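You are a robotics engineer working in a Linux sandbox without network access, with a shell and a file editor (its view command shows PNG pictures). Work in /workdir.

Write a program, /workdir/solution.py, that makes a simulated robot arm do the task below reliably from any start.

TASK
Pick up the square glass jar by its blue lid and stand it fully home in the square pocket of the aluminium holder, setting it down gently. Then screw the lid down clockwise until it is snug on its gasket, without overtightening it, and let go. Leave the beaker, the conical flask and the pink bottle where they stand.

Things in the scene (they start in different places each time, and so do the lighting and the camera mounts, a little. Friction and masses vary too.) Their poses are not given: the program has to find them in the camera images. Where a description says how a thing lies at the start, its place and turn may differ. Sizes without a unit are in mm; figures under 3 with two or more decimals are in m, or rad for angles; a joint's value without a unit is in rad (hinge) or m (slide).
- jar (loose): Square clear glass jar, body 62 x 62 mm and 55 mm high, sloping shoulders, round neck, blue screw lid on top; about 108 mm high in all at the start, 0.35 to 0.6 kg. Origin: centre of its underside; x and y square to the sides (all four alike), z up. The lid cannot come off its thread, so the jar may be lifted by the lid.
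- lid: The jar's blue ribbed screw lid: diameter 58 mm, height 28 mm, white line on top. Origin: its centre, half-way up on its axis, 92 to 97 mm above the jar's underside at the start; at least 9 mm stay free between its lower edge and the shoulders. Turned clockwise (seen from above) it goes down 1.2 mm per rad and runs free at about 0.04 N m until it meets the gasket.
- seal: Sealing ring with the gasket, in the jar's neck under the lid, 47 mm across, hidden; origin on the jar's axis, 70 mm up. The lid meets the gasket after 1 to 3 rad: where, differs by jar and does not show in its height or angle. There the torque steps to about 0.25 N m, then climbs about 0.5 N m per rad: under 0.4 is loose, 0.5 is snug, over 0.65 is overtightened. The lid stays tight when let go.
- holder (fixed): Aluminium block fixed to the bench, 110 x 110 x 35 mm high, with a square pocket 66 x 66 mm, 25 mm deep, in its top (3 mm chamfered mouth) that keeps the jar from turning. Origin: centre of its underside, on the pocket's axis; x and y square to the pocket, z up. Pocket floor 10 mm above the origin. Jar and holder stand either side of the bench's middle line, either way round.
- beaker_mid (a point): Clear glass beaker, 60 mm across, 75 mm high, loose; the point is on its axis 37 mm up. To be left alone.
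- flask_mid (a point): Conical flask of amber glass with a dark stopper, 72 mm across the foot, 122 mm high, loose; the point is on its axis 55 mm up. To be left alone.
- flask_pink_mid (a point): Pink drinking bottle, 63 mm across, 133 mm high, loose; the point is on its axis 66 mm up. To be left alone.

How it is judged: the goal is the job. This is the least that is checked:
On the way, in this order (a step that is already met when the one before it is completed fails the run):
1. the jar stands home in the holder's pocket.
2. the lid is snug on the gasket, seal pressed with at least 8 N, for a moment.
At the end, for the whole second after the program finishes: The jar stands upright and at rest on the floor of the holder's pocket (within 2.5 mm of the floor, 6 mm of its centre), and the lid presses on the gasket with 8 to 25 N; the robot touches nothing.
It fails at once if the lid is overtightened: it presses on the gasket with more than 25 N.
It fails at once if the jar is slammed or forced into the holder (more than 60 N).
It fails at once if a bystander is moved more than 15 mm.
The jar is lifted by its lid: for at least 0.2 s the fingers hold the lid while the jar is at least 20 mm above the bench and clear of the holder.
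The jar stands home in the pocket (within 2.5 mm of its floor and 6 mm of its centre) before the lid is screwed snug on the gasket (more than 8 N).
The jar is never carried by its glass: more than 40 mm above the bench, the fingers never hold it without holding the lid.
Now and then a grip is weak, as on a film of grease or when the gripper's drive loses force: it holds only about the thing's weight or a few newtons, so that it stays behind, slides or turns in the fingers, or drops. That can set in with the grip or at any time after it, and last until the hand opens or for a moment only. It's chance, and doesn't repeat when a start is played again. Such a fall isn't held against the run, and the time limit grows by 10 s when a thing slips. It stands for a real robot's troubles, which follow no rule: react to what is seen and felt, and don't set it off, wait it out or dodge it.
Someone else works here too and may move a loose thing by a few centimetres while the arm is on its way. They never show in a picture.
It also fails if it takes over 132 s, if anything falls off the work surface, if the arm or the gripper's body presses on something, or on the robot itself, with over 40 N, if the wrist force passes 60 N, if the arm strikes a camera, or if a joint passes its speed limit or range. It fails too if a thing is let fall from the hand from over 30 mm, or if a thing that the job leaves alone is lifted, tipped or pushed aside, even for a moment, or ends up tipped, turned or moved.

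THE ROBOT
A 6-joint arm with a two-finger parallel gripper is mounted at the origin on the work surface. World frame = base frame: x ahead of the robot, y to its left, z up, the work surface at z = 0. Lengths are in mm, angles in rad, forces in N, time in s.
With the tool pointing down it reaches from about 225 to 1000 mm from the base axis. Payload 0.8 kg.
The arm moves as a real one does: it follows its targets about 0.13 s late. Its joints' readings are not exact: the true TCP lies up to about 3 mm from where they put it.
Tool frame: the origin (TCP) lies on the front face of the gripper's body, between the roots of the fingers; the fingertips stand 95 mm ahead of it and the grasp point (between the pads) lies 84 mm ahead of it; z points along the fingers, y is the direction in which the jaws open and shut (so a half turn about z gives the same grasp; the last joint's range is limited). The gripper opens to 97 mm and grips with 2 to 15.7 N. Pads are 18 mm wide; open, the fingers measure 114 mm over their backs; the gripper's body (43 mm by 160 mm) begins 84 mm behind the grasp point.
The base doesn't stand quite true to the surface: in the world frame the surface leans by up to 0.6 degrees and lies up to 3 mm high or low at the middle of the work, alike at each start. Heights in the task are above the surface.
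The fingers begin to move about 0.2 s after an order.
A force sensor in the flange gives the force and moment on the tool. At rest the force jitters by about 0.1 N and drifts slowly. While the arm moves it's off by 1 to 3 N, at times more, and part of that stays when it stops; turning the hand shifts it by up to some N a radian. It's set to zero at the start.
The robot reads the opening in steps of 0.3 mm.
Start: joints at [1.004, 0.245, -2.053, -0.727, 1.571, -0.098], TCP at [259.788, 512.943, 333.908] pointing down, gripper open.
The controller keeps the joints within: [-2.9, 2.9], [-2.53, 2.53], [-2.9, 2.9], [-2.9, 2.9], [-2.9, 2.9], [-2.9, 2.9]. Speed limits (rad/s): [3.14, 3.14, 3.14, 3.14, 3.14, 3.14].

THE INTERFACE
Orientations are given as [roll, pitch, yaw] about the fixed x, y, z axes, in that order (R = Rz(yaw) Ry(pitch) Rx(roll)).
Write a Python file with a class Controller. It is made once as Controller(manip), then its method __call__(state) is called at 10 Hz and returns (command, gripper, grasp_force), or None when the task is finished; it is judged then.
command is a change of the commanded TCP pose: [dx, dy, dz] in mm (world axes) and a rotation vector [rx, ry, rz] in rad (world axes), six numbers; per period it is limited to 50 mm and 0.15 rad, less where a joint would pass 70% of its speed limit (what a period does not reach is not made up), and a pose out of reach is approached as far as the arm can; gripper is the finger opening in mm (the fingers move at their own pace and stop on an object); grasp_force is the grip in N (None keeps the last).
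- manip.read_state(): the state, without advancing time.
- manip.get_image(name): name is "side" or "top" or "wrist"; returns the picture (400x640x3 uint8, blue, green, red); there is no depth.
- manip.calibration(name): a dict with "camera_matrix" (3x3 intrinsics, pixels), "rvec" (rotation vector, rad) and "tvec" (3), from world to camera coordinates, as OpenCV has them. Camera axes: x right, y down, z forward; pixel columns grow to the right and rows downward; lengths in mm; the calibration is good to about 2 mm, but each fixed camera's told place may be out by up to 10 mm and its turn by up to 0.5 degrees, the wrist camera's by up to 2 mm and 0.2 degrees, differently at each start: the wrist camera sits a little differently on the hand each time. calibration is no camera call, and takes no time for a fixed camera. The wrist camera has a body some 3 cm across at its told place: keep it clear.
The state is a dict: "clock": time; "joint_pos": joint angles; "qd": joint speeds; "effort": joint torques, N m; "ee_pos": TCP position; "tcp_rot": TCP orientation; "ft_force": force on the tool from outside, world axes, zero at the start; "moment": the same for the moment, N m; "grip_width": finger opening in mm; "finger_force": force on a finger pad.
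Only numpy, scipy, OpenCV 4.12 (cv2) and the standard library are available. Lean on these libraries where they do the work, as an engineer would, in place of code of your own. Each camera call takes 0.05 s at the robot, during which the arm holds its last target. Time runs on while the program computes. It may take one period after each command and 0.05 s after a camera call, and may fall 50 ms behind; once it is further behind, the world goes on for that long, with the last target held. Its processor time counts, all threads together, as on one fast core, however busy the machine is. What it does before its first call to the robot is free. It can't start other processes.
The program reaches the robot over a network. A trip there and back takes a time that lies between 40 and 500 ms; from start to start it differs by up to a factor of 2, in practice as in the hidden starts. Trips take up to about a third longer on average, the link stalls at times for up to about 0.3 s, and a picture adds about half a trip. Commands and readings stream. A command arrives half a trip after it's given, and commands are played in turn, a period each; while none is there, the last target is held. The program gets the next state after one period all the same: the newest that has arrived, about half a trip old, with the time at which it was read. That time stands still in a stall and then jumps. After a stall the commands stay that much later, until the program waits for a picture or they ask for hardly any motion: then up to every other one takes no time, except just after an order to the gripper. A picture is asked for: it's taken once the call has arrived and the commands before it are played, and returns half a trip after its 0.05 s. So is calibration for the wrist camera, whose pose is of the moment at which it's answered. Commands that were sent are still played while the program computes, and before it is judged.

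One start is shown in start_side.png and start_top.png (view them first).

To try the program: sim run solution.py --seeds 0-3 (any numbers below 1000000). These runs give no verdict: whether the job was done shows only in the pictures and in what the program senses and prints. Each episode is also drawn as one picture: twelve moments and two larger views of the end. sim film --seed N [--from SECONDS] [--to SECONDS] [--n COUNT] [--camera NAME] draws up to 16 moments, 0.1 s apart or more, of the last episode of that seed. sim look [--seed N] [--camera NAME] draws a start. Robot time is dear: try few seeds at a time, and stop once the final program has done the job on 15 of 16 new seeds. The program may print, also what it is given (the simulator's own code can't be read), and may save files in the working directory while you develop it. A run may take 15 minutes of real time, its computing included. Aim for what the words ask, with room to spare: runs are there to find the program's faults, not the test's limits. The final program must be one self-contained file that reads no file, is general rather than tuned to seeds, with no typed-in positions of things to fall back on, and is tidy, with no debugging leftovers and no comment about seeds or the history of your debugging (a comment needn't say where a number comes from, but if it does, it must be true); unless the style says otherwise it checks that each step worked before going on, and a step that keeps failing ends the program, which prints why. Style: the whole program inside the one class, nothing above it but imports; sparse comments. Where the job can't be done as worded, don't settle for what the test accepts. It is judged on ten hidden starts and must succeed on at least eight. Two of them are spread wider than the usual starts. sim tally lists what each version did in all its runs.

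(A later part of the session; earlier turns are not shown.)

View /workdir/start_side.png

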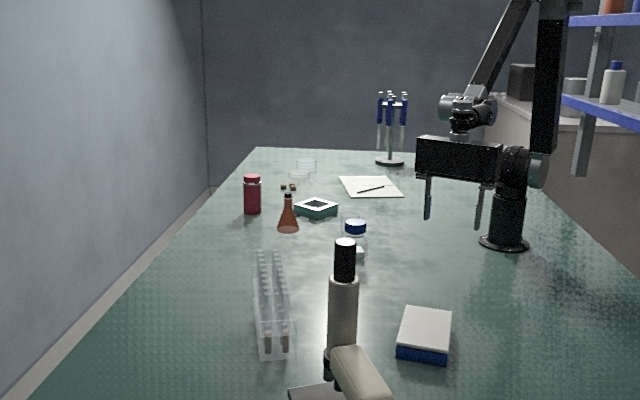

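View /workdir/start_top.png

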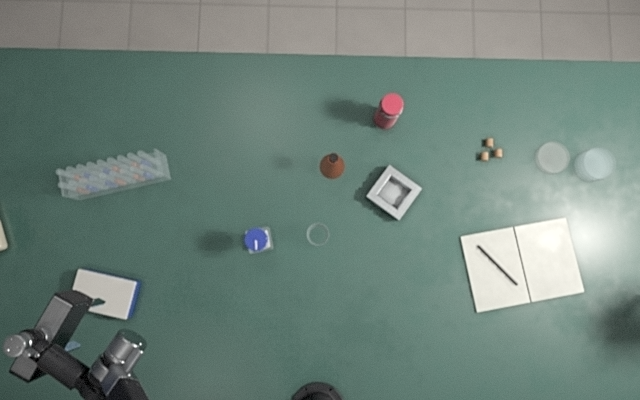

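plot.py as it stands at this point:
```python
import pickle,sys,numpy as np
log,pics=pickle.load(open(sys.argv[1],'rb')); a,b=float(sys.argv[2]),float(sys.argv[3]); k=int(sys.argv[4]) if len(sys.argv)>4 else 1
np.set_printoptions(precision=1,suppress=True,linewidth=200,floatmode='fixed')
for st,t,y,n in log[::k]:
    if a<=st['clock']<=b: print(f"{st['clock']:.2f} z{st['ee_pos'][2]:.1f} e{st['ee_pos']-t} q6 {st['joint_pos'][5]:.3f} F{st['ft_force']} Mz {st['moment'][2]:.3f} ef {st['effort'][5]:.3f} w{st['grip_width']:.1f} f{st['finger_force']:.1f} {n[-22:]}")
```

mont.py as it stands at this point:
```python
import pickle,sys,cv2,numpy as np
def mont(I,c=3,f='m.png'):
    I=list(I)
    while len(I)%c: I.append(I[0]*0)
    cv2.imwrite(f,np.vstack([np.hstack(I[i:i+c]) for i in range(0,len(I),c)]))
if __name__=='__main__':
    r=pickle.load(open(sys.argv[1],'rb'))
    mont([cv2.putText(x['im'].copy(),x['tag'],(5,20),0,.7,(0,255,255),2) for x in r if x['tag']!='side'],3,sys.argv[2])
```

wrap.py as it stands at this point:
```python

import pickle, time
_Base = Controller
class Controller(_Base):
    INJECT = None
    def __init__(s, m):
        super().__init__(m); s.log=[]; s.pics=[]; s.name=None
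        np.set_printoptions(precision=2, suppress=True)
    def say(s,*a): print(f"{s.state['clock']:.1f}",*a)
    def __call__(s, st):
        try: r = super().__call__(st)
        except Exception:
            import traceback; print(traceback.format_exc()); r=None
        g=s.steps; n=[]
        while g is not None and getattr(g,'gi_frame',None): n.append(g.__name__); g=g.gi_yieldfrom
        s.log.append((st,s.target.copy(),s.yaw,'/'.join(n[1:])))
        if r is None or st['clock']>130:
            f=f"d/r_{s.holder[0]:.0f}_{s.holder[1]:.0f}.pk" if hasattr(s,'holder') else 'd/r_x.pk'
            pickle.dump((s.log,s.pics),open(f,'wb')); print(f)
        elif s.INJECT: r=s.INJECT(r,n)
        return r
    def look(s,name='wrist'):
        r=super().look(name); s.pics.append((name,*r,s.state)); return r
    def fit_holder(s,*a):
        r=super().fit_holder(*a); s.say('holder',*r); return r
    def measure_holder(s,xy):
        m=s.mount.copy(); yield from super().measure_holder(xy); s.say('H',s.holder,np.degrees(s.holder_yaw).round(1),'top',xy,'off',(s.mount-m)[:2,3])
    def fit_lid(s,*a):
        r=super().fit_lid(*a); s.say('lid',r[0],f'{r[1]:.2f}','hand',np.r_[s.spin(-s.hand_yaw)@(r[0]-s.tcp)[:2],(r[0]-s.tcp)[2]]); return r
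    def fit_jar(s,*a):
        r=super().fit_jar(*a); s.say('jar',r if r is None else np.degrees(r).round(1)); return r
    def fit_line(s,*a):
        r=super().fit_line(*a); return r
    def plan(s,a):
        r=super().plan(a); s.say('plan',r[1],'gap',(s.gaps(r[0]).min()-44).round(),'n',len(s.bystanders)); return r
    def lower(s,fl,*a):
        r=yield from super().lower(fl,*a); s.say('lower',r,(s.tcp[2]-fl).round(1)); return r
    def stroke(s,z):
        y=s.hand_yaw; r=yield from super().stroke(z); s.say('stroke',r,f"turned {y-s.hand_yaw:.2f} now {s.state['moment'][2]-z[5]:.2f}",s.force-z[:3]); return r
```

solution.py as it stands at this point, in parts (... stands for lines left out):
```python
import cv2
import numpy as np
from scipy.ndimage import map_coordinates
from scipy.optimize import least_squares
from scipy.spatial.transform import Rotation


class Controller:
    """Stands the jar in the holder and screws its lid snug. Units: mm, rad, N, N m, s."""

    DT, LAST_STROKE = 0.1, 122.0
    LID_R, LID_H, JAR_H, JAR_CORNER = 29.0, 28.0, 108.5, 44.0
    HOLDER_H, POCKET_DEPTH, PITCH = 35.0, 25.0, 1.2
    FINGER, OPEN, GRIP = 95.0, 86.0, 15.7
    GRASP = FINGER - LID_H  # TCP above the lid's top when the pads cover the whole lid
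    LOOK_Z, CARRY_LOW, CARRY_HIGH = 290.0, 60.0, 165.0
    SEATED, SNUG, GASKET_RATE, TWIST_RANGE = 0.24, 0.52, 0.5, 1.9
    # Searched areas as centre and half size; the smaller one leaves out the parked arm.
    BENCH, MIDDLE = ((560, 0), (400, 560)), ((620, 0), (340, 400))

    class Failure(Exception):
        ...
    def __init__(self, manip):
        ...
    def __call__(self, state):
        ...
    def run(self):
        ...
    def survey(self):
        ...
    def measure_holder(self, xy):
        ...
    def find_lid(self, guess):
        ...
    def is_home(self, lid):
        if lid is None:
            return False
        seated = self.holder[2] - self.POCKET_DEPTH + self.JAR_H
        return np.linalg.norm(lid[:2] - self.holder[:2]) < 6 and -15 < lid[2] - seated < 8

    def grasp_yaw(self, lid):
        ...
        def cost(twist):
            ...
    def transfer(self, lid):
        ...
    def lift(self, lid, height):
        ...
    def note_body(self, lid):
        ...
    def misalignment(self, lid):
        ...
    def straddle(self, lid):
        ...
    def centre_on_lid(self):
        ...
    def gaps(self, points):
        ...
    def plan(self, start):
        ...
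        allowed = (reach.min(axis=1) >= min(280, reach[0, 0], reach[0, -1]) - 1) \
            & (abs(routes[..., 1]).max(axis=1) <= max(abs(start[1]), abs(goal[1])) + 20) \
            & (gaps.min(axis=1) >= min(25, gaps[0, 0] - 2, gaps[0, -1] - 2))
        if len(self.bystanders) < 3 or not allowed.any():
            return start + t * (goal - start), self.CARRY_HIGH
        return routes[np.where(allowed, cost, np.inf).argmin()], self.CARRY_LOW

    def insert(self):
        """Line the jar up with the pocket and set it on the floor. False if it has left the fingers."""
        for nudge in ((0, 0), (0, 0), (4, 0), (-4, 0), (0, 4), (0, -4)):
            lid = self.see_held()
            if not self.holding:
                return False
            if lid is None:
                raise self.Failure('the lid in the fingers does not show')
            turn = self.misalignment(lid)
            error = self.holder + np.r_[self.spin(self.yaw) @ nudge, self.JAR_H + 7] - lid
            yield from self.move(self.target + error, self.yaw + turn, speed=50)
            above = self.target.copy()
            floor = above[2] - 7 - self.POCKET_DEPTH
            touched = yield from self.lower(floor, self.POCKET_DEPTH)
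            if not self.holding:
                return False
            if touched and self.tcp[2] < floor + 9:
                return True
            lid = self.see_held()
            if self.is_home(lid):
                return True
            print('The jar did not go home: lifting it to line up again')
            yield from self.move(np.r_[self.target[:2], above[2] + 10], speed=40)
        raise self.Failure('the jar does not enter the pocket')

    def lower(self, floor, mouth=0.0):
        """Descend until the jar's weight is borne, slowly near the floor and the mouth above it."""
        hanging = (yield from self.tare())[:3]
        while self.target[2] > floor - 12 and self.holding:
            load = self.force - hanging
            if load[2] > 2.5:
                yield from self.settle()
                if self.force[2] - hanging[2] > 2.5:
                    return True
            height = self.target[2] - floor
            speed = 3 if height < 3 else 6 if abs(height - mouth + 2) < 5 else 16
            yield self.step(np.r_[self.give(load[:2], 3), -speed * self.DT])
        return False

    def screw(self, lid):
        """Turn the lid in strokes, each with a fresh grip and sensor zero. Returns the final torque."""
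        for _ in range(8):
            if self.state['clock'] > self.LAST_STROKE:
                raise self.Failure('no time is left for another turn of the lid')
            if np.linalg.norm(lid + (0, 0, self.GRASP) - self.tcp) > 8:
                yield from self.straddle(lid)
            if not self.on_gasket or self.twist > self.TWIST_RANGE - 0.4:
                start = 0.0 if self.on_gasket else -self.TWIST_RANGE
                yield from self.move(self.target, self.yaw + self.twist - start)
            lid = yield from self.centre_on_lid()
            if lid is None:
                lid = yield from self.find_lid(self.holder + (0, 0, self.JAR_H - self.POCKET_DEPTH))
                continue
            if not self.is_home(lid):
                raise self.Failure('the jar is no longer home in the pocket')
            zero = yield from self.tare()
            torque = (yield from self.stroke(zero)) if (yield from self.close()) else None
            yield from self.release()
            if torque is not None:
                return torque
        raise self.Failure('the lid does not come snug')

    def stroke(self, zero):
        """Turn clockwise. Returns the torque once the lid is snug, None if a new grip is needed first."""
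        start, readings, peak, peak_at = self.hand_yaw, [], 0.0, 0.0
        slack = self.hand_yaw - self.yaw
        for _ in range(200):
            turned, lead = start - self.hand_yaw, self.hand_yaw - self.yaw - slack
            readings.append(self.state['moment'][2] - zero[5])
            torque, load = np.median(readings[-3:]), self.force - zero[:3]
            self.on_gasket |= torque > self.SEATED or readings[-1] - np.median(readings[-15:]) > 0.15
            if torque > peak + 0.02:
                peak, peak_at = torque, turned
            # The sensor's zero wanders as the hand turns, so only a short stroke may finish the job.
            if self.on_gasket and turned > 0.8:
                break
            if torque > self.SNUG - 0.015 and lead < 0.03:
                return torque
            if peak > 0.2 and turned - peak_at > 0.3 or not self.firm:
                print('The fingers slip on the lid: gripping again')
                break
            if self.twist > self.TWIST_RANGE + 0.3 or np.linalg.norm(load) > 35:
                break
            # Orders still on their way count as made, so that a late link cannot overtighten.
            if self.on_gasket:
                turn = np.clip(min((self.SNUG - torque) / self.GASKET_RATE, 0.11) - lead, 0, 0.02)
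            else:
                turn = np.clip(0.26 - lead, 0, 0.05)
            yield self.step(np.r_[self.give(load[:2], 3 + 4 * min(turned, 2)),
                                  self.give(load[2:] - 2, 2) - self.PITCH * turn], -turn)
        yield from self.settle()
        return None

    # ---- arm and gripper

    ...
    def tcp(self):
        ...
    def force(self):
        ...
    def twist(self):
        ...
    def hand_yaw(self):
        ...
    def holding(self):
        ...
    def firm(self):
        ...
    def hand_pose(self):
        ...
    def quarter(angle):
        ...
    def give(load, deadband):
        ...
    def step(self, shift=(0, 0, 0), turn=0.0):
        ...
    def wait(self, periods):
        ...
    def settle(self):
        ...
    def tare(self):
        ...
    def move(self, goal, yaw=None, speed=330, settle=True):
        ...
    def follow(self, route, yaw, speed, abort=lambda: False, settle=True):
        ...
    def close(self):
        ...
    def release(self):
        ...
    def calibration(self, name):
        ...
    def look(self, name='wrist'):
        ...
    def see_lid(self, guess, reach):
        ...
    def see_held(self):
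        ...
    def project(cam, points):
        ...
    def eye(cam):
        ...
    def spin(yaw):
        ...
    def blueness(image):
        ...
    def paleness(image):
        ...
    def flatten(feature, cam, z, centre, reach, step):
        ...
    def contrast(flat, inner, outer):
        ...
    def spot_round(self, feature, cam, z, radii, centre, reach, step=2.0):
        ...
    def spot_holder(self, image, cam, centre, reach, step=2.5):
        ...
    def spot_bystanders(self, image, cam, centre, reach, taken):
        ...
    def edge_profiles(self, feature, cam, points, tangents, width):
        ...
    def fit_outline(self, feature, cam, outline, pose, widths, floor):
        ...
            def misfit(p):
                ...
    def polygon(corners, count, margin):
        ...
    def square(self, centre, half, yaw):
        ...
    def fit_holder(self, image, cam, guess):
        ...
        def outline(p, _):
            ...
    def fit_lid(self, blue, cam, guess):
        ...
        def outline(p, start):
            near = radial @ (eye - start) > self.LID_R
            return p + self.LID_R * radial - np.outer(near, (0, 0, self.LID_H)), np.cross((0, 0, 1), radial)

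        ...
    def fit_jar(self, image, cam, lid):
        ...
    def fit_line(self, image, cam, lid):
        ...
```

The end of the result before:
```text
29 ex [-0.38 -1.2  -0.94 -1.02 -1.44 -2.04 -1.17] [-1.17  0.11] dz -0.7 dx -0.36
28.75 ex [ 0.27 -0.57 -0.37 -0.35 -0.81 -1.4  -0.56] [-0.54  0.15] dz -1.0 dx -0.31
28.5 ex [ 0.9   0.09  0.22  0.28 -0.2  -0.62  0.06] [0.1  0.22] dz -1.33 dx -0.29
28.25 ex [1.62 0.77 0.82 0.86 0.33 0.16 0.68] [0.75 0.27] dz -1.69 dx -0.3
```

```bash
cd /workdir; python3 - <<'E'
s=open('solution.py').read()
def rep(a,b):
    global s
    assert s.count(a)==1,a
    s=s.replace(a,b)
rep("""    HOLDER_H, POCKET""","""    LID_OUTLINE = 28.55  # mean radius of the lid's silhouette in wrist pictures
    HOLDER_H, POCKET""")
rep("p + self.LID_R * radial","p + self.LID_OUTLINE * radial")
rep("-15 < lid[2] - seated < 8","-13 < lid[2] - seated < 9")
rep("speed = 3 if height < 3 else","speed = 3 if height < 4 else")
rep("""            turn = self.misalignment(lid)
""","""            turn = self.misalignment(lid)
            # Unless the lid has slid, the grip tells its depth better than its size in the picture does.
            sight, slid = lid - self.eye(self.picture[1]), self.tcp[2] - self.GRASP - lid[2]
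            if abs(slid) < 2.5:
                lid = lid + sight * slid / sight[2]
""")
rep("""                yield from self.settle()
                if self.force[2] - hanging[2] > 2.5:
                    return True
""","""                yield from self.settle()
                if mouth and self.tcp[2] > floor + 9:
                    yield from self.ease(hanging)
                if self.force[2] - hanging[2] > 2.5:
                    return True
""")
rep("""    def screw(""","""    def ease(self, hanging):
        \"\"\"Circle a little, so that a jar caught on the chamfer slides down it.\"\"\"
        centre, caught = self.target, self.tcp[2]
        for k in range(40):
            load = self.force - hanging
            if load[2] < 2.5 or self.tcp[2] < caught - 3 or np.linalg.norm(load) > 35:
                break
            offset = self.spin(0.35 * k) @ (min(0.4 * k, 3.5), 0)
            yield self.step(centre + np.r_[offset, 0] - self.target)
        yield from self.move(centre, speed=15)

    def screw(""")
open('solution.py','w').write(s)
E
cat solution.py wrap.py > dev.py
cat > off.py <<'E'

_D=Controller
class Controller(_D):
    def insert(s):
        h=s.holder.copy(); y=s.holder_yaw
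        a=np.arctan2(h[1],h[0])
        s.holder=h+np.r_[s.spin(a)@OFF[:2],0]; s.holder_yaw+=OFF[2]
        r=yield from super().insert(); s.say('inserted',r)
        raise s.Failure('test over')
E
(cat dev.py off.py; echo "OFF=np.array([3.5,0,0.03])") > devA.py
(cat dev.py off.py; echo "OFF=np.array([-2,3,-0.05])") > devB.py
sim run devA.py --seeds 103 | grep -v " lid \[\| jar [0-9]"; python3 plot.py $(ls -t d/r_* | head -1) 35 48 2;  sim run devB.py --seeds 101 | grep -v " lid \[\| jar [0-9]"
```

```text
seed 103: ran (100.57 s, 0.7 s of it while the program computed)
  peaks (forces smoothed over 0.04 s; joint_speed as a share of its limit): {'wrist_N': 31.99, 'joint_speed': 0.4}; upsets: ['jar was moved 18 mm at 3.2 s']
  printed:
    5.6 holder [ 445.99 -305.     37.08    0.22] 1.0
    9.1 holder [ 446.97 -301.34   36.14    0.22] 1.0
    9.1 H [ 447.87 -303.55   36.61] 12.8 top [ 450. -285.] off [ 2.26 -0.75]
    20.0 plan 60.0 gap 9.0 n 3
    38.6 lower True 21.3
    The jar did not go home: lifting it to line up again
    49.4 lower True 18.0
    The jar did not go home: lifting it to line up again
    61.4 lower True 23.9
    The jar did not go home: lifting it to line up again
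    72.5 lower True 18.3
    The jar did not go home: lifting it to line up again
    84.2 lower True 24.1
    The jar did not go home: lifting it to line up again
    96.5 lower True 20.7
    The jar did not go home: lifting it to line up again
    Stopped: the jar does not enter the pocket
    d/r_451_-306.pk
seed 103 drawn, picture: /workdir/pics/film_17_103.png
1 run
35.15 z211.2 e[ 3.7 -2.5  3.9] q6 0.413 F[-6.8  2.2 13.2] Mz -0.098 ef -0.224 w57.7 f15.7 nsert/lower/lower/ease
35.33 z211.2 e[ 5.1 -0.7  3.9] q6 0.413 F[-6.7  2.3 13.3] Mz -0.102 ef -0.064 w57.7 f15.7 nsert/lower/lower/ease
35.51 z211.1 e[4.2 1.6 3.8] q6 0.413 F[-6.2  2.3 13.2] Mz -0.099 ef 0.062 w57.7 f15.7 nsert/lower/lower/ease
35.82 z210.2 e[0.9 4.0 2.9] q6 0.413 F[-2.2  1.4  8.5] Mz -0.033 ef -0.112 w57.7 f15.7 nsert/lower/lower/ease
35.96 z209.7 e[-1.9  4.1  2.4] q6 0.412 F[-1.4  2.4  9.3] Mz -0.056 ef -0.235 w57.7 f15.7 nsert/lower/lower/ease
36.18 z209.7 e[-3.4  2.3  2.4] q6 0.408 F[-1.9  1.6  8.8] Mz -0.065 ef -0.258 w57.7 f15.7 nsert/lower/lower/ease
36.38 z209.4 e[-3.4 -0.1  2.1] q6 0.407 F[-2.4  3.6 11.1] Mz -0.052 ef -0.229 w57.7 f15.7 nsert/lower/lower/ease
36.57 z209.4 e[-0.8 -2.8  2.1] q6 0.407 F[-6.3  3.7 14.9] Mz -0.100 ef 0.060 w57.7 f15.7 nsert/lower/lower/ease
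36.82 z209.5 e[ 2.2 -3.9  2.2] q6 0.411 F[-8.7  4.1 16.6] Mz -0.082 ef 0.186 w57.7 f15.7 nsert/lower/lower/ease
37.01 z209.4 e[ 4.5 -2.1  2.1] q6 0.414 F[-8.8  2.8 14.9] Mz -0.090 ef 0.222 w57.7 f15.7 nsert/lower/lower/ease
37.15 z209.4 e[5.4 0.5 2.1] q6 0.416 F[-8.9  1.6 13.0] Mz -0.094 ef 0.194 w57.7 f15.7 nsert/lower/lower/ease
37.40 z208.4 e[3.5 3.9 1.1] q6 0.416 F[-3.7  2.5  9.7] Mz -0.063 ef 0.019 w57.7 f15.7 nsert/lower/lower/ease
37.62 z207.4 e[1.6 4.4 0.1] q6 0.415 F[-1.9  2.3  8.0] Mz -0.060 ef -0.215 w57.7 f15.7 lower/ease/move/follow
37.76 z207.4 e[0.1 3.1 0.1] q6 0.412 F[-1.8  2.2  8.2] Mz -0.075 ef -0.246 w57.7 f15.7 lower/ease/move/follow
38.01 z207.5 e[-0.6  2.1  0.2] q6 0.408 F[-1.3  3.0  9.8] Mz -0.039 ef -0.214 w57.7 f15.7 ase/move/follow/settle
38.19 z207.5 e[-0.7  2.0  0.2] q6 0.407 F[-1.4  3.7 10.5] Mz -0.038 ef -0.140 w57.7 f15.7 ase/move/follow/settle
38.38 z207.5 e[-0.7  2.0  0.2] q6 0.407 F[-1.5  3.4 10.7] Mz -0.057 ef 0.229 w57.7 f15.7 ase/move/follow/settle
38.62 z207.4 e[-0.7  2.0 -0.6] q6 0.410 F[-2.0  2.3  8.8] Mz -0.047 ef 0.240 w57.7 f15.7 ert/insert/move/follow
39.53 z207.4 e[-0.7  2.0 -4.0] q6 0.410 F[-1.6  2.4  9.0] Mz -0.050 ef 0.231 w57.7 f15.7 ert/insert/move/follow
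39.73 z207.4 e[ -0.7   2.0 -10.3] q6 0.410 F[-1.5  2.7  9.1] Mz -0.054 ef 0.266 w57.7 f15.7 ert/insert/move/follow
39.92 z207.1 e[ -0.9   2.2 -16.8] q6 0.410 F[-1.2  3.2 10.4] Mz -0.044 ef 0.254 w57.7 f15.7 ert/insert/move/follow
40.13 z206.6 e[ -1.5   2.6 -20.8] q6 0.410 F[-1.6  0.2  2.0] Mz -0.022 ef 0.218 w57.7 f15.7 ert/insert/move/follow
40.33 z212.0 e[ -2.4   3.1 -16.1] q6 0.412 F[-2.8 -0.9 -5.5] Mz -0.052 ef 0.222 w57.7 f15.7 ert/move/follow/settle
40.43 z218.2 e[-1.0  1.9 -9.9] q6 0.412 F[-2.9 -1.2 -5.2] Mz -0.058 ef 0.234 w57.7 f15.7 ert/move/follow/settle
40.73 z226.8 e[ 0.1  0.9 -1.3] q6 0.413 F[-2.7 -0.4 -5.1] Mz -0.060 ef 0.222 w57.7 f15.7 ert/move/follow/settle
40.92 z228.7 e[0.3 0.7 0.6] q6 0.413 F[-2.9 -0.1 -4.8] Mz -0.060 ef 0.218 w57.7 f15.7 ert/move/follow/settle
41.82 z228.8 e[-0.1  1.7  8.0] q6 0.414 F[-2.8 -0.1 -4.8] Mz -0.062 ef 0.245 w57.7 f15.7 ert/insert/move/follow
41.99 z228.8 e[-0.3  2.1 10.4] q6 0.414 F[-2.8 -0.2 -5.0] Mz -0.061 ef 0.220 w57.7 f15.7 ert/move/follow/settle
42.20 z228.8 e[-0.6  1.6 10.4] q6 0.415 F[-2.8 -0.9 -4.8] Mz -0.061 ef 0.222 w57.7 f15.7 ert/move/follow/settle
42.37 z228.3 e[0.3 0.5 9.9] q6 0.429 F[-2.7 -0.8 -4.0] Mz -0.055 ef 0.221 w57.7 f15.7 ert/move/follow/settle
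42.59 z221.8 e[ 0.8 -0.3  3.4] q6 0.440 F[-2.6 -0.6 -4.4] Mz -0.046 ef 0.242 w57.7 f15.7 ert/move/follow/settle
42.78 z220.3 e[ 1.0 -0.5  1.9] q6 0.442 F[-2.8 -0.6 -4.0] Mz -0.049 ef 0.224 w57.7 f15.7 nsert/lower/lower/tare
43.00 z220.1 e[ 1.0 -0.5  1.7] q6 0.442 F[-2.9 -0.6 -4.1] Mz -0.052 ef 0.223 w57.7 f15.7 nsert/lower/lower/tare
43.17 z220.0 e[ 1.0 -0.5  3.2] q6 0.442 F[-2.6 -0.6 -3.7] Mz -0.047 ef 0.237 w57.7 f15.7 ert/insert/lower/lower
43.34 z219.8 e[ 0.8 -0.4  6.3] q6 0.442 F[-2.5 -0.6 -3.9] Mz -0.056 ef 0.206 w57.7 f15.7 ert/insert/lower/lower
43.60 z219.3 e[0.2 0.2 6.9] q6 0.442 F[-2.5 -0.8 -4.2] Mz -0.044 ef 0.184 w57.7 f15.7 ert/insert/lower/lower
43.77 z218.4 e[0.2 0.1 7.3] q6 0.442 F[-2.4 -0.7 -3.8] Mz -0.053 ef 0.211 w57.7 f15.7 ert/insert/lower/lower
44.01 z214.5 e[0.1 0.3 4.5] q6 0.442 F[-2.8 -0.6 -4.3] Mz -0.047 ef 0.206 w57.7 f15.7 ert/insert/lower/lower
44.21 z213.7 e[0.1 0.2 4.9] q6 0.442 F[-2.3 -0.4 -3.9] Mz -0.053 ef 0.242 w57.7 f15.7 ert/insert/lower/lower
44.38 z213.4 e[0.3 0.1 5.8] q6 0.442 F[-3.0 -0.9 -4.3] Mz -0.049 ef 0.183 w57.7 f15.7 ert/insert/lower/lower
44.58 z211.8 e[0.1 0.2 5.4] q6 0.442 F[-2.9 -0.7 -3.6] Mz -0.052 ef 0.256 w57.7 f15.7 ert/insert/lower/lower
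44.76 z210.7 e[0.1 0.3 5.5] q6 0.442 F[-2.9 -0.5 -4.2] Mz -0.064 ef 0.179 w57.7 f15.7 ert/insert/lower/lower
45.02 z209.3 e[0.1 0.2 5.3] q6 0.442 F[-2.9 -0.5 -4.1] Mz -0.054 ef 0.222 w57.7 f15.7 ert/insert/lower/lower
45.20 z208.2 e[0.1 0.2 7.4] q6 0.442 F[-3.1 -0.6 -4.0] Mz -0.051 ef 0.209 w57.7 f15.7 ert/insert/lower/lower
45.39 z207.6 e[0.4 0.0 8.4] q6 0.442 F[-3.3  0.9 -0.0] Mz -0.072 ef 0.190 w57.7 f15.7 ert/lower/lower/settle
45.58 z207.3 e[ 0.8 -0.2  8.1] q6 0.442 F[-3.8  2.5  5.9] Mz -0.096 ef 0.175 w57.7 f15.7 ert/lower/lower/settle
45.80 z207.1 e[ 1.4 -0.7  7.9] q6 0.442 F[-6.7  5.7 16.6] Mz -0.081 ef 0.166 w57.7 f15.6 ert/lower/lower/settle
46.00 z206.4 e[ 2.1 -1.4  7.2] q6 0.442 F[-13.1   7.0  26.3] Mz -0.064 ef 0.176 w57.7 f15.6 ert/lower/lower/settle
46.22 z205.8 e[ 2.2 -1.6  6.6] q6 0.442 F[-13.2   6.2  27.9] Mz -0.104 ef 0.189 w57.7 f15.6 nsert/lower/lower/ease
46.41 z205.8 e[ 1.6 -2.2  6.6] q6 0.442 F[-13.3   6.4  27.3] Mz -0.106 ef 0.193 w57.7 f15.6 nsert/lower/lower/ease
46.58 z205.8 e[ 2.0 -3.2  6.6] q6 0.442 F[-13.2   6.1  27.3] Mz -0.099 ef 0.160 w57.7 f15.6 nsert/lower/lower/ease
46.81 z205.8 e[ 3.5 -3.7  6.6] q6 0.442 F[-13.1   6.4  27.2] Mz -0.099 ef 0.184 w57.7 f15.6 nsert/lower/lower/ease
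47.00 z205.8 e[ 5.2 -2.7  6.6] q6 0.442 F[-13.2   6.6  27.3] Mz -0.082 ef 0.236 w57.7 f15.6 nsert/lower/lower/ease
47.19 z205.8 e[ 5.5 -0.4  6.6] q6 0.443 F[-13.1   6.5  27.2] Mz -0.079 ef 0.222 w57.7 f15.6 nsert/lower/lower/ease
47.39 z205.6 e[3.4 2.0 6.4] q6 0.444 F[-10.6   7.2  28.5] Mz -0.055 ef 0.183 w57.7 f15.6 nsert/lower/lower/ease
47.62 z205.0 e[0.5 3.1 5.8] q6 0.444 F[-7.2  6.6 24.8] Mz -0.040 ef -0.132 w57.7 f15.6 nsert/lower/lower/ease
47.82 z205.0 e[-1.9  1.5  5.9] q6 0.441 F[-5.1  7.3 26.3] Mz -0.048 ef -0.258 w57.7 f15.6 nsert/lower/lower/ease
47.98 z205.0 e[-2.9 -1.1  5.8] q6 0.439 F[-3.4  6.6 21.5] Mz -0.016 ef -0.206 w57.7 f15.6 nsert/lower/lower/ease
seed 101: ran (106.89 s, 0.72 s of it while the program computed)
  peaks (forces smoothed over 0.04 s; joint_speed as a share of its limit): {'wrist_N': 18.88, 'joint_speed': 0.43}
  printed:
    5.4 holder [ 579.42 -120.41   35.76    1.38] 1.0
    8.8 holder [ 580.4  -116.82   35.45    1.38] 1.0
    8.8 H [ 581.33 -119.01   35.6 ] 79.1 top [ 580. -120.] off [2.37 0.15]
    18.9 plan 60.0 gap 63.0 n 3
    40.4 lower True 23.0
    The jar did not go home: lifting it to line up again
    52.3 lower True 21.4
    The jar did not go home: lifting it to line up again
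    64.8 lower True 18.4
    The jar did not go home: lifting it to line up again
    77.6 lower True 16.2
    The jar did not go home: lifting it to line up again
    89.7 lower True 21.0
    The jar did not go home: lifting it to line up again
    102.5 lower True 13.1
    The jar did not go home: lifting it to line up again
    Stopped: the jar does not enter the pocket
    d/r_580_-116.pk
seed 101 drawn, picture: /workdir/pics/film_18_101.png
1 run
```

```bash
cd /workdir; cat > t9.py <<'E'
import pickle,glob,cv2,numpy as np,sys
from solution import Controller
from mont import mont
np.set_printoptions(precision=2,suppress=True,linewidth=200)
c=Controller(None); I=[]
for f in sys.argv[1:]:
  log,pics=pickle.load(open(f,'rb'))
  for i,(name,im,cam,st) in enumerate(pics):
    if 7<=i<=14:
        l,q=c.fit_lid(c.blueness(im),cam,st['ee_pos']-(0,0,67)); y=c.fit_jar(im,cam,l); ya=st['tcp_rot'][2]
        print(st['clock'],c.spin(-ya)@(l-st['ee_pos'])[:2],(l-st['ee_pos'])[2].round(1),y and np.degrees(y-ya).round(1)%90,np.degrees(c.fit_line(im,cam,l)-ya).round(1),np.degrees(st['tcp_rot']))
        big=cv2.resize(im,None,fx=2.5,fy=2.5,interpolation=cv2.INTER_CUBIC)
        if i==7: y0=y-ya
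        for u in c.project(cam,c.polygon(c.square(l-(0,0,108.5),31,y0+ya),20,.02)[0]): cv2.circle(big,(u*2.5+.7).round().astype(int),1,(0,255,0),-1)
        I.append(cv2.putText(big[200:650,550:1130].copy(),f"{st['clock']:.1f}",(5,20),0,.7,(0,255,255),2))
  base=None;n=0
  for k,(st,t,y,ph) in enumerate(log):
    if ph.endswith('lower/tare'): base=np.mean([np.r_[x[0]['ft_force'],x[0]['moment']] for x in log[k-2:k+1]],0)
    if base is not None and 'lower' in ph and k%4==0 and st['clock']<53:
        d=np.r_[st['ft_force'],st['moment']]-base; R=c.spin(-st['tcp_rot'][2])
        if d[2]>2: print(f"  {st['clock']:.1f} z{st['ee_pos'][2]:.1f}",'F',R@d[:2],d[2].round(1),'M',R@d[3:5],d[5].round(2),np.degrees(st['tcp_rot'][:2]))
mont(I,4)
E
python3 t9.py d/r_451_-306.pk d/r_580_-116.pk
```

View /workdir/m.png

```text
25.4667 [-0.75  0.46] -68.0 78.6 -144.2 [-179.98    0.01   72.18]
30.7833 [-0.27  0.53] -67.4 78.5 35.6 [-179.98   -0.04  -65.73]
39.2667 [-0.16  0.85] -65.7 78.6 36.9 [-179.8    -0.05  -63.57]
41.7083 [-0.28  0.53] -65.6 78.0 37.2 [179.99   0.   -63.78]
50.05 [-0.91  0.95] -62.2 78.5 37.4 [-179.61   -0.73  -65.78]
52.675 [-1.73  0.56] -63.1 78.3 37.4 [179.98  -0.   -65.51]
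62.0333 [-0.91  0.99] -61.6 80.1 36.8 [-179.63   -0.49  -65.89]
64.2917 [-1.7   0.51] -62.1 78.4 37.0 [179.99   0.02 -65.68]
  34.0 z212.0 F [-0.86  0.3 ] 4.8 M [-0.06  0.08] -0.01 [-179.94   -0.15]
  34.4 z211.2 F [-4.4 -1.4] 16.4 M [-0.43  0.57] -0.05 [-179.83   -0.42]
  34.8 z211.2 F [-4.42 -1.94] 17.8 M [-0.56  0.64] -0.04 [-179.81   -0.49]
  35.1 z211.2 F [-4.55 -2.32] 17.3 M [-0.56  0.64] -0.04 [-179.81   -0.49]
  35.5 z211.1 F [-4.39 -1.73] 17.3 M [-0.49  0.62] -0.04 [-179.8   -0.5]
  36.0 z209.7 F [-2.28  2.65] 13.5 M [0.31 0.25] -0.0 [-179.72   -0.33]
  36.4 z209.4 F [-3.82  2.31] 15.2 M [0.36 0.5 ] 0.0 [-179.72   -0.29]
  36.8 z209.5 F [-7.06 -3.08] 20.8 M [-0.61  1.05] -0.03 [-179.79   -0.28]
  37.1 z209.4 F [-4.91 -4.45] 17.2 M [-0.97  0.79] -0.04 [-179.94   -0.32]
  37.6 z207.4 F [-2.52  2.16] 12.1 M [0.27 0.33] -0.0 [-179.86   -0.06]
  38.0 z207.5 F [-2.84  3.02] 13.9 M [0.33 0.41] 0.02 [-179.79   -0.06]
  38.4 z207.5 F [-3.32  3.02] 14.8 M [0.39 0.46] -0.0 [-179.78   -0.06]
  45.4 z207.6 F [-1.6   0.04] 4.1 M [-0.    0.18] -0.02 [-179.95   -0.1 ]
  45.8 z207.1 F [-7.33 -1.1 ] 20.7 M [-0.41  1.26] -0.03 [-179.76   -0.45]
  46.2 z205.8 F [-10.54  -6.83] 32.1 M [-1.36  1.85] -0.06 [-179.64   -0.85]
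  46.6 z205.8 F [-10.45  -6.9 ] 31.4 M [-1.38  1.85] -0.05 [-179.64   -0.86]
  47.0 z205.8 F [-10.85  -6.71] 31.4 M [-1.36  1.85] -0.03 [-179.63   -0.87]
  47.4 z205.6 F [-10.33  -4.05] 32.6 M [-0.94  1.78] -0.01 [-179.58   -0.91]
  47.8 z205.0 F [-8.19  0.98] 30.4 M [-0.01  1.44] -0.0 [-179.41   -0.82]
  48.2 z205.0 F [-10.68  -1.81] 34.0 M [-0.4   1.85] -0.02 [-179.36   -0.79]
  48.6 z204.4 F [-10.04  -3.76] 32.8 M [-0.74  1.79] -0.01 [-179.5    -0.69]
  49.0 z204.3 F [-9.87 -6.05] 31.6 M [-1.09  1.76] -0.01 [-179.6    -0.73]
24.3 [-1.01  0.18] -68.0 67.1 -59.7 [-179.99    0.01   29.67]
31.2917 [-1.28 -0.06] -68.4 67.4 -59.8 [-180.     -0.01   12.12]
40.975 [-0.93 -0.74] -67.8 69.4 -59.2 [179.69  -0.39   9.32]
43.3167 [-1.4  -0.09] -68.0 69.4 -59.2 [-179.99    0.01    9.3 ]
52.875 [-0.89 -0.64] -67.5 68.0 -58.5 [179.73  -0.42   8.55]
55.275 [-1.44 -0.13] -67.6 70.0 -58.7 [-179.99    0.01    8.75]
65.4167 [-4.2  -1.03] -70.7 None -57.9 [179.62  -0.67   8.2 ]
67.8 [-1.21 -0.16] -66.6 69.8 -57.9 [-179.99    0.02    8.15]
  34.6 z210.2 F [-0.53 -0.45] 2.7 M [-0. -0.] -0.03 [179.95  -0.06]
  35.0 z209.4 F [ 0.35 -2.1 ] 11.2 M [-0.3  -0.03] -0.02 [179.81  -0.31]
  35.4 z209.2 F [ 0.74 -1.82] 12.7 M [-0.3  -0.07] -0.0 [179.77  -0.39]
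  35.8 z209.2 F [ 0.88 -2.16] 12.9 M [-0.31 -0.07] 0.01 [179.77  -0.39]
  36.1 z209.2 F [ 0.75 -2.15] 12.9 M [-0.32 -0.08] 0.02 [179.77  -0.39]
  36.5 z209.2 F [-0.12 -3.77] 13.1 M [-0.66  0.07] 0.02 [179.7   -0.46]
  37.0 z209.2 F [ 1.11 -4.21] 15.8 M [-0.73 -0.06] -0.0 [179.64  -0.58]
  37.4 z208.9 F [ 1.52 -3.18] 13.7 M [-0.51 -0.13] 0.02 [179.71  -0.48]
  37.7 z208.1 F [ 1.53 -3.03] 12.3 M [-0.51 -0.19] 0.02 [179.77  -0.37]
  38.2 z208.3 F [ 1.71 -5.55] 13.6 M [-0.93 -0.15] 0.01 [179.68  -0.45]
  38.5 z208.2 F [ 2.41 -6.45] 17.2 M [-1.09 -0.4 ] -0.01 [179.56  -0.62]
  38.9 z208.1 F [ 2.75 -3.34] 15.9 M [-0.51 -0.5 ] -0.05 [179.61  -0.62]
  39.4 z208.1 F [ 1.53 -3.12] 11.7 M [-0.36 -0.27] -0.04 [179.74  -0.37]
  39.8 z208.2 F [ 1.73 -5.15] 13.3 M [-0.85 -0.21] 0.0 [179.7   -0.36]
  40.2 z208.2 F [ 1.06 -4.9 ] 12.0 M [-0.8  -0.13] 0.0 [179.69  -0.39]
  46.6 z208.7 F [-0.37 -1.15] 4.6 M [-0.23  0.  ] 0.01 [179.87  -0.15]
  47.0 z207.9 F [ 1.13 -2.25] 13.1 M [-0.35 -0.18] 0.03 [179.76  -0.4 ]
  47.4 z207.8 F [ 1.76 -1.99] 12.8 M [-0.3  -0.19] 0.03 [179.75  -0.43]
  47.8 z207.9 F [ 1.75 -1.93] 13.0 M [-0.31 -0.18] 0.03 [179.74  -0.44]
  48.2 z207.8 F [ 1.52 -1.75] 12.7 M [-0.31 -0.19] 0.03 [179.75  -0.43]
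  48.6 z207.9 F [ 1.86 -2.19] 14.0 M [-0.36 -0.25] 0.03 [179.7   -0.53]
  49.0 z207.8 F [ 3.25 -1.1 ] 15.8 M [-0.16 -0.48] 0.0 [179.67  -0.63]
  49.4 z207.3 F [ 3.   -0.18] 14.4 M [ 0.07 -0.41] -0.04 [179.77  -0.5 ]
  49.8 z206.9 F [ 2.29 -3.29] 13.4 M [-0.44 -0.25] 0.02 [179.77  -0.43]
  50.2 z206.9 F [ 2.31 -4.82] 16.3 M [-0.73 -0.34] 0.01 [179.66  -0.53]
  50.6 z206.8 F [ 3.76 -5.04] 17.9 M [-0.81 -0.6 ] -0.01 [179.59  -0.66]
  51.0 z206.7 F [ 4.39 -1.7 ] 17.8 M [-0.13 -0.79] -0.09 [179.7   -0.65]
  51.4 z206.8 F [ 3.07 -0.5 ] 12.9 M [ 0.   -0.49] -0.04 [179.81  -0.43]
  51.7 z206.8 F [ 2.3  -4.03] 13.6 M [-0.63 -0.32] 0.01 [179.76  -0.41]
  52.2 z206.8 F [ 1.75 -3.87] 12.6 M [-0.57 -0.27] 0.02 [179.73  -0.42]
```

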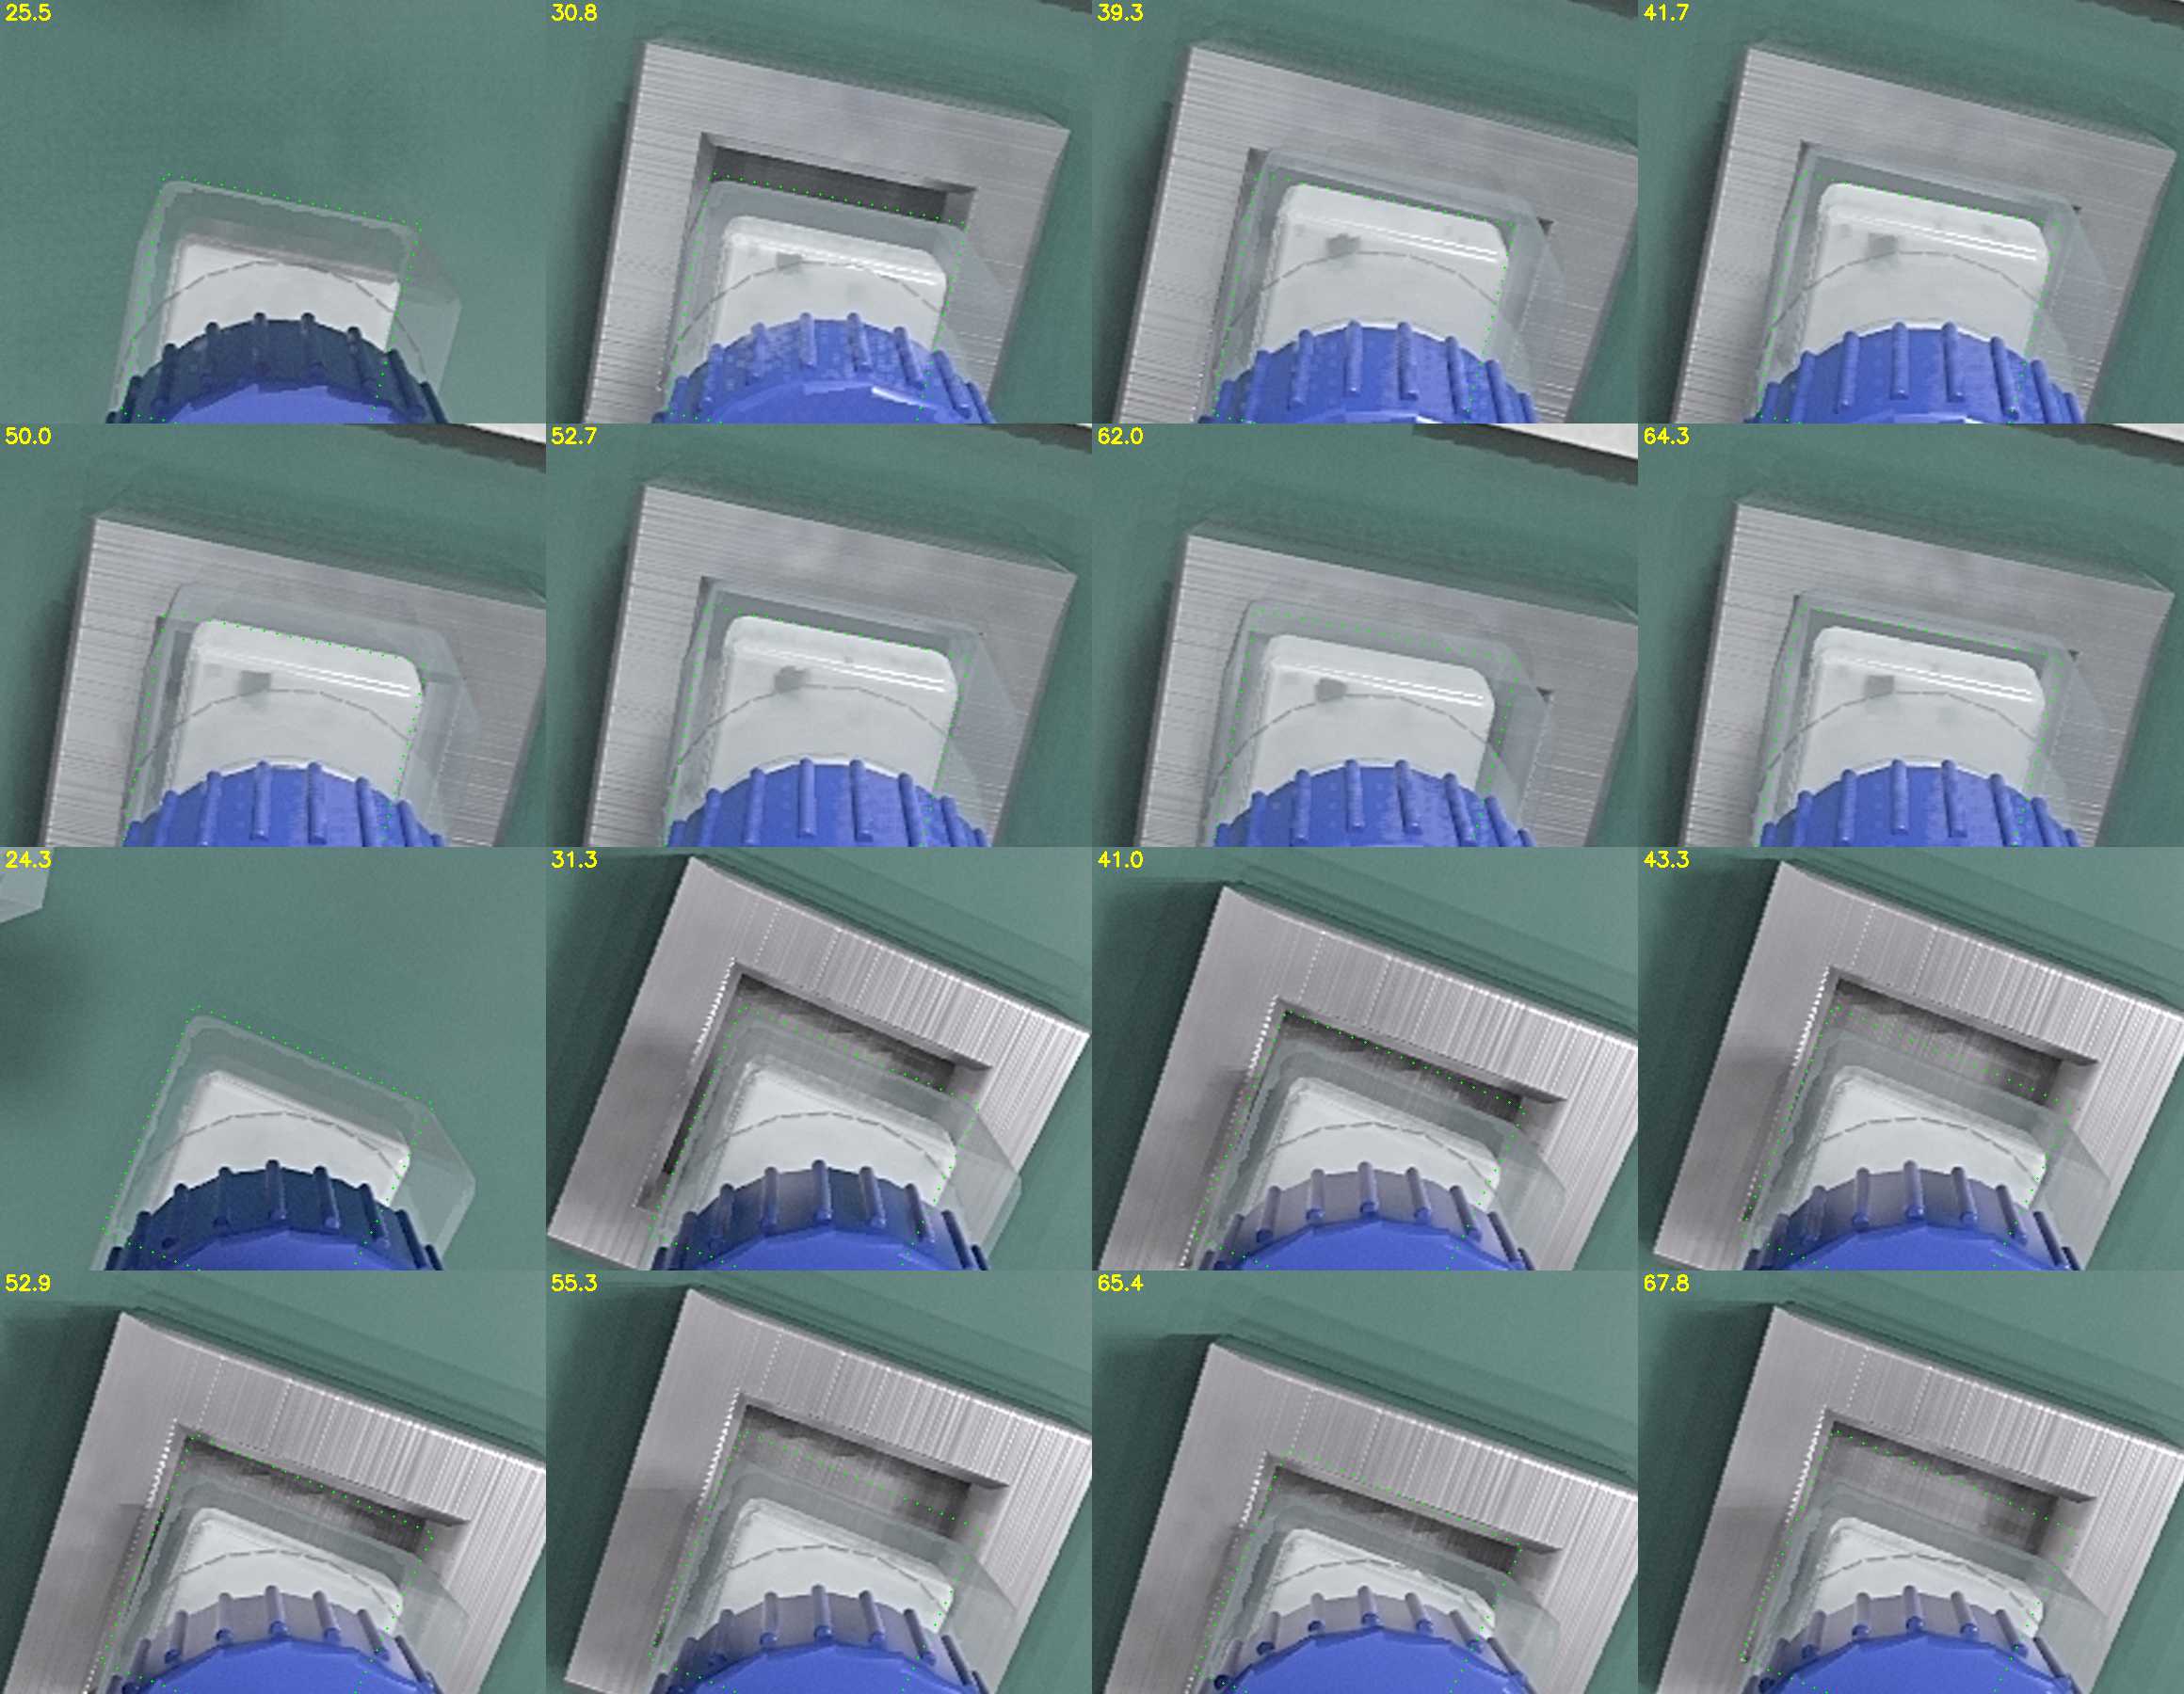

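```bash
cd /workdir; python3 - <<'E'
s=open('solution.py').read()
def rep(a,b):
    global s
    assert s.count(a)==1,a
    s=s.replace(a,b)
i=s.index("    def insert(");j=s.index("    def screw(")
s=s[:i]+'''    def insert(self):
        """Line the jar up with the pocket and set it on the floor. False if it has left the fingers."""
        aim, aim_turn, hover = np.zeros(2), 0.0, 7.0
        for _ in range(7):
            lid = self.see_held()
            if not self.holding:
                return False
            if lid is None:
                raise self.Failure('the lid in the fingers does not show')
            turn = self.misalignment(lid) + aim_turn
            # Unless the lid has slid, the grip tells its depth better than its size in the picture does.
            sight, slid = lid - self.eye(self.picture[1]), self.tcp[2] - self.GRASP - lid[2]
            if abs(slid) < 2.5:
                lid = lid + sight * slid / sight[2]
            error = self.holder + np.r_[aim, self.JAR_H + hover] - lid
            yield from self.move(self.target + error, self.yaw + turn, speed=50)
            above = self.target
            floor = above[2] - hover - self.POCKET_DEPTH
            load = yield from self.lower(floor, self.POCKET_DEPTH)
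            if not self.holding:
                return False
            if load is not None and self.tcp[2] < floor + 7 or self.is_home(self.see_held()):
                return True
            print('The jar catches on the pocket: lifting it to aim again')
            # Pressing on would tip the jar in the fingers, so aim away from where it touched instead.
            if load is not None:
                lever = (self.FLANGE + self.GRASP + self.JAR_H) * load[:2]
                contact = (1000 * np.array([-load[4], load[3]]) - lever) / load[2]
                aim = aim - 2.5 * contact / max(np.linalg.norm(contact), 20)
                aim_turn += 0.02 * np.clip(load[5] / 0.04, -1, 1)
            yield from self.move(above, speed=30)
        raise self.Failure('the jar does not enter the pocket')

    def lower(self, floor, mouth=np.inf):
        """Descend, slowly at the mouth and near the floor, until the jar is borne: the wrench then, or None."""
        hanging = yield from self.tare()
        while self.target[2] > floor - 12 and self.holding:
            load = self.force - hanging[:3]
            if load[2] > 2.2:
                yield from self.settle()
                borne = (yield from self.tare()) - hanging
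                if borne[2] > 2.2:
                    return borne
            speed = 3 if self.target[2] < floor + 4 else 4 if self.tcp[2] > floor + mouth - 7 else 12
            yield self.step(np.r_[self.give(load[:2], 3), -speed * self.DT])
        return None

'''+s[j:]
rep("FINGER, OPEN, GRIP = 95.0, 86.0, 15.7","FLANGE, FINGER, OPEN, GRIP = 100.0, 95.0, 86.0, 15.7")
open('solution.py','w').write(s)
w=open('wrap.py').read()
w=w.replace("s.say('lower',r,(s.tcp[2]-fl).round(1))","s.say('lower',r,(s.tcp[2]-fl).round(1),'contact',None if r is None else s.spin(-np.arctan2(s.holder[1],s.holder[0]))@(1000*np.array([-r[4],r[3]])-275.5*r[:2])/r[2])")
open('wrap.py','w').write(w)
E
cat solution.py wrap.py > dev.py
(cat dev.py off.py; echo "OFF=np.array([3.5,0,0.03])") > devA.py
(cat dev.py off.py; echo "OFF=np.array([-2,3,-0.05])") > devB.py
(cat dev.py off.py; echo "OFF=np.array([-2,-6,0.08])") > devC.py
for p in "A 103" "B 101" "C 102"; do set -- $p; sim run dev$1.py --seeds $2 | grep -v " lid \[\| jar [0-9]\|holder \["; done
```

```text
seed 103: ran (59.2 s, 0.75 s of it while the program computed)
  peaks (forces smoothed over 0.04 s; joint_speed as a share of its limit): {'wrist_N': 13.36, 'joint_speed': 0.4}; upsets: ['jar was moved 18 mm at 3.2 s']
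  printed:
    9.2 H [ 447.88 -303.57   36.61] 12.8 top [ 450. -285.] off [ 2.26 -0.72]
    20.0 plan 60.0 gap 9.0 n 3
    36.2 lower [-1.52  2.43 13.1   0.24  0.37 -0.03] 24.8 contact [ 21.47 -24.82]
    The jar catches on the pocket: lifting it to aim again
    44.4 lower [-3.24  2.6  14.67  0.53  0.45 -0.05] 23.7 contact [32.43  6.44]
    The jar catches on the pocket: lifting it to aim again
    57.4 lower [-1.81  2.4  14.    0.36  0.44 -0.02] -0.5 contact [ 15.91 -15.29]
    57.4 inserted True
    Stopped: test over
    d/r_451_-306.pk
seed 103 drawn, picture: /workdir/pics/film_19_103.png
1 run
seed 101: ran (51.93 s, 0.47 s of it while the program computed)
  peaks (forces smoothed over 0.04 s; joint_speed as a share of its limit): {'wrist_N': 10.24, 'joint_speed': 0.43}
  printed:
    8.7 H [ 581.33 -118.99   35.62] 79.1 top [ 580. -120.] off [2.37 0.14]
    18.8 plan 60.0 gap 63.0 n 3
    36.5 lower [ 0.83 -1.63 10.59 -0.37 -0.08  0.01] 23.7 contact [-15.48   4.67]
    The jar catches on the pocket: lifting it to aim again
    50.2 lower [-1.96  0.37 13.08 -0.05  0.49  0.06] -0.8 contact [  6.3  -10.92]
    50.2 inserted True
    Stopped: test over
    d/r_580_-116.pk
seed 101 drawn, picture: /workdir/pics/film_20_101.png
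1 run
seed 102: ran (77.65 s, 0.7 s of it while the program computed)
  peaks (forces smoothed over 0.04 s; joint_speed as a share of its limit): {'wrist_N': 14.42, 'joint_speed': 0.43}; upsets: ['jar was moved 26 mm at 9.0 s']
  printed:
    7.2 H [432.64 155.3   32.25] 5.2 top [440. 160.] off [0.78 0.31]
    16.8 plan 60.0 gap 65.0 n 3
    31.4 lower [-3.21  0.41 15.23  0.07  0.6  -0.03] 25.6 contact [16.67 -8.74]
    The jar catches on the pocket: lifting it to aim again
    38.7 lower [-3.06  0.63 14.41  0.07  0.55 -0.02] 25.7 contact [ 16.96 -13.79]
    The jar catches on the pocket: lifting it to aim again
    45.8 lower [-3.34  1.09 13.83  0.07  0.54 -0.  ] 25.7 contact [ 20.63 -24.57]
    The jar catches on the pocket: lifting it to aim again
    52.8 lower [-2.57  0.84 13.98  0.07  0.53 -0.01] 25.7 contact [  8.4  -14.78]
    The jar catches on the pocket: lifting it to aim again
    60.1 lower [-1.03  2.2  13.45  0.25  0.31 -0.  ] 25.3 contact [-10.35 -24.45]
    The jar catches on the pocket: lifting it to aim again
    67.2 lower [ 1.84 -0.41 11.86 -0.16 -0.19  0.  ] 25.2 contact [-26.23   4.95]
    The jar catches on the pocket: lifting it to aim again
    74.2 lower [ 2.77 -0.79 11.56 -0.22 -0.26 -0.  ] 25.1 contact [-41.44  13.97]
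    The jar catches on the pocket: lifting it to aim again
    Stopped: the jar does not enter the pocket
    d/r_433_149.pk
seed 102 drawn, picture: /workdir/pics/film_21_102.png
1 run
```

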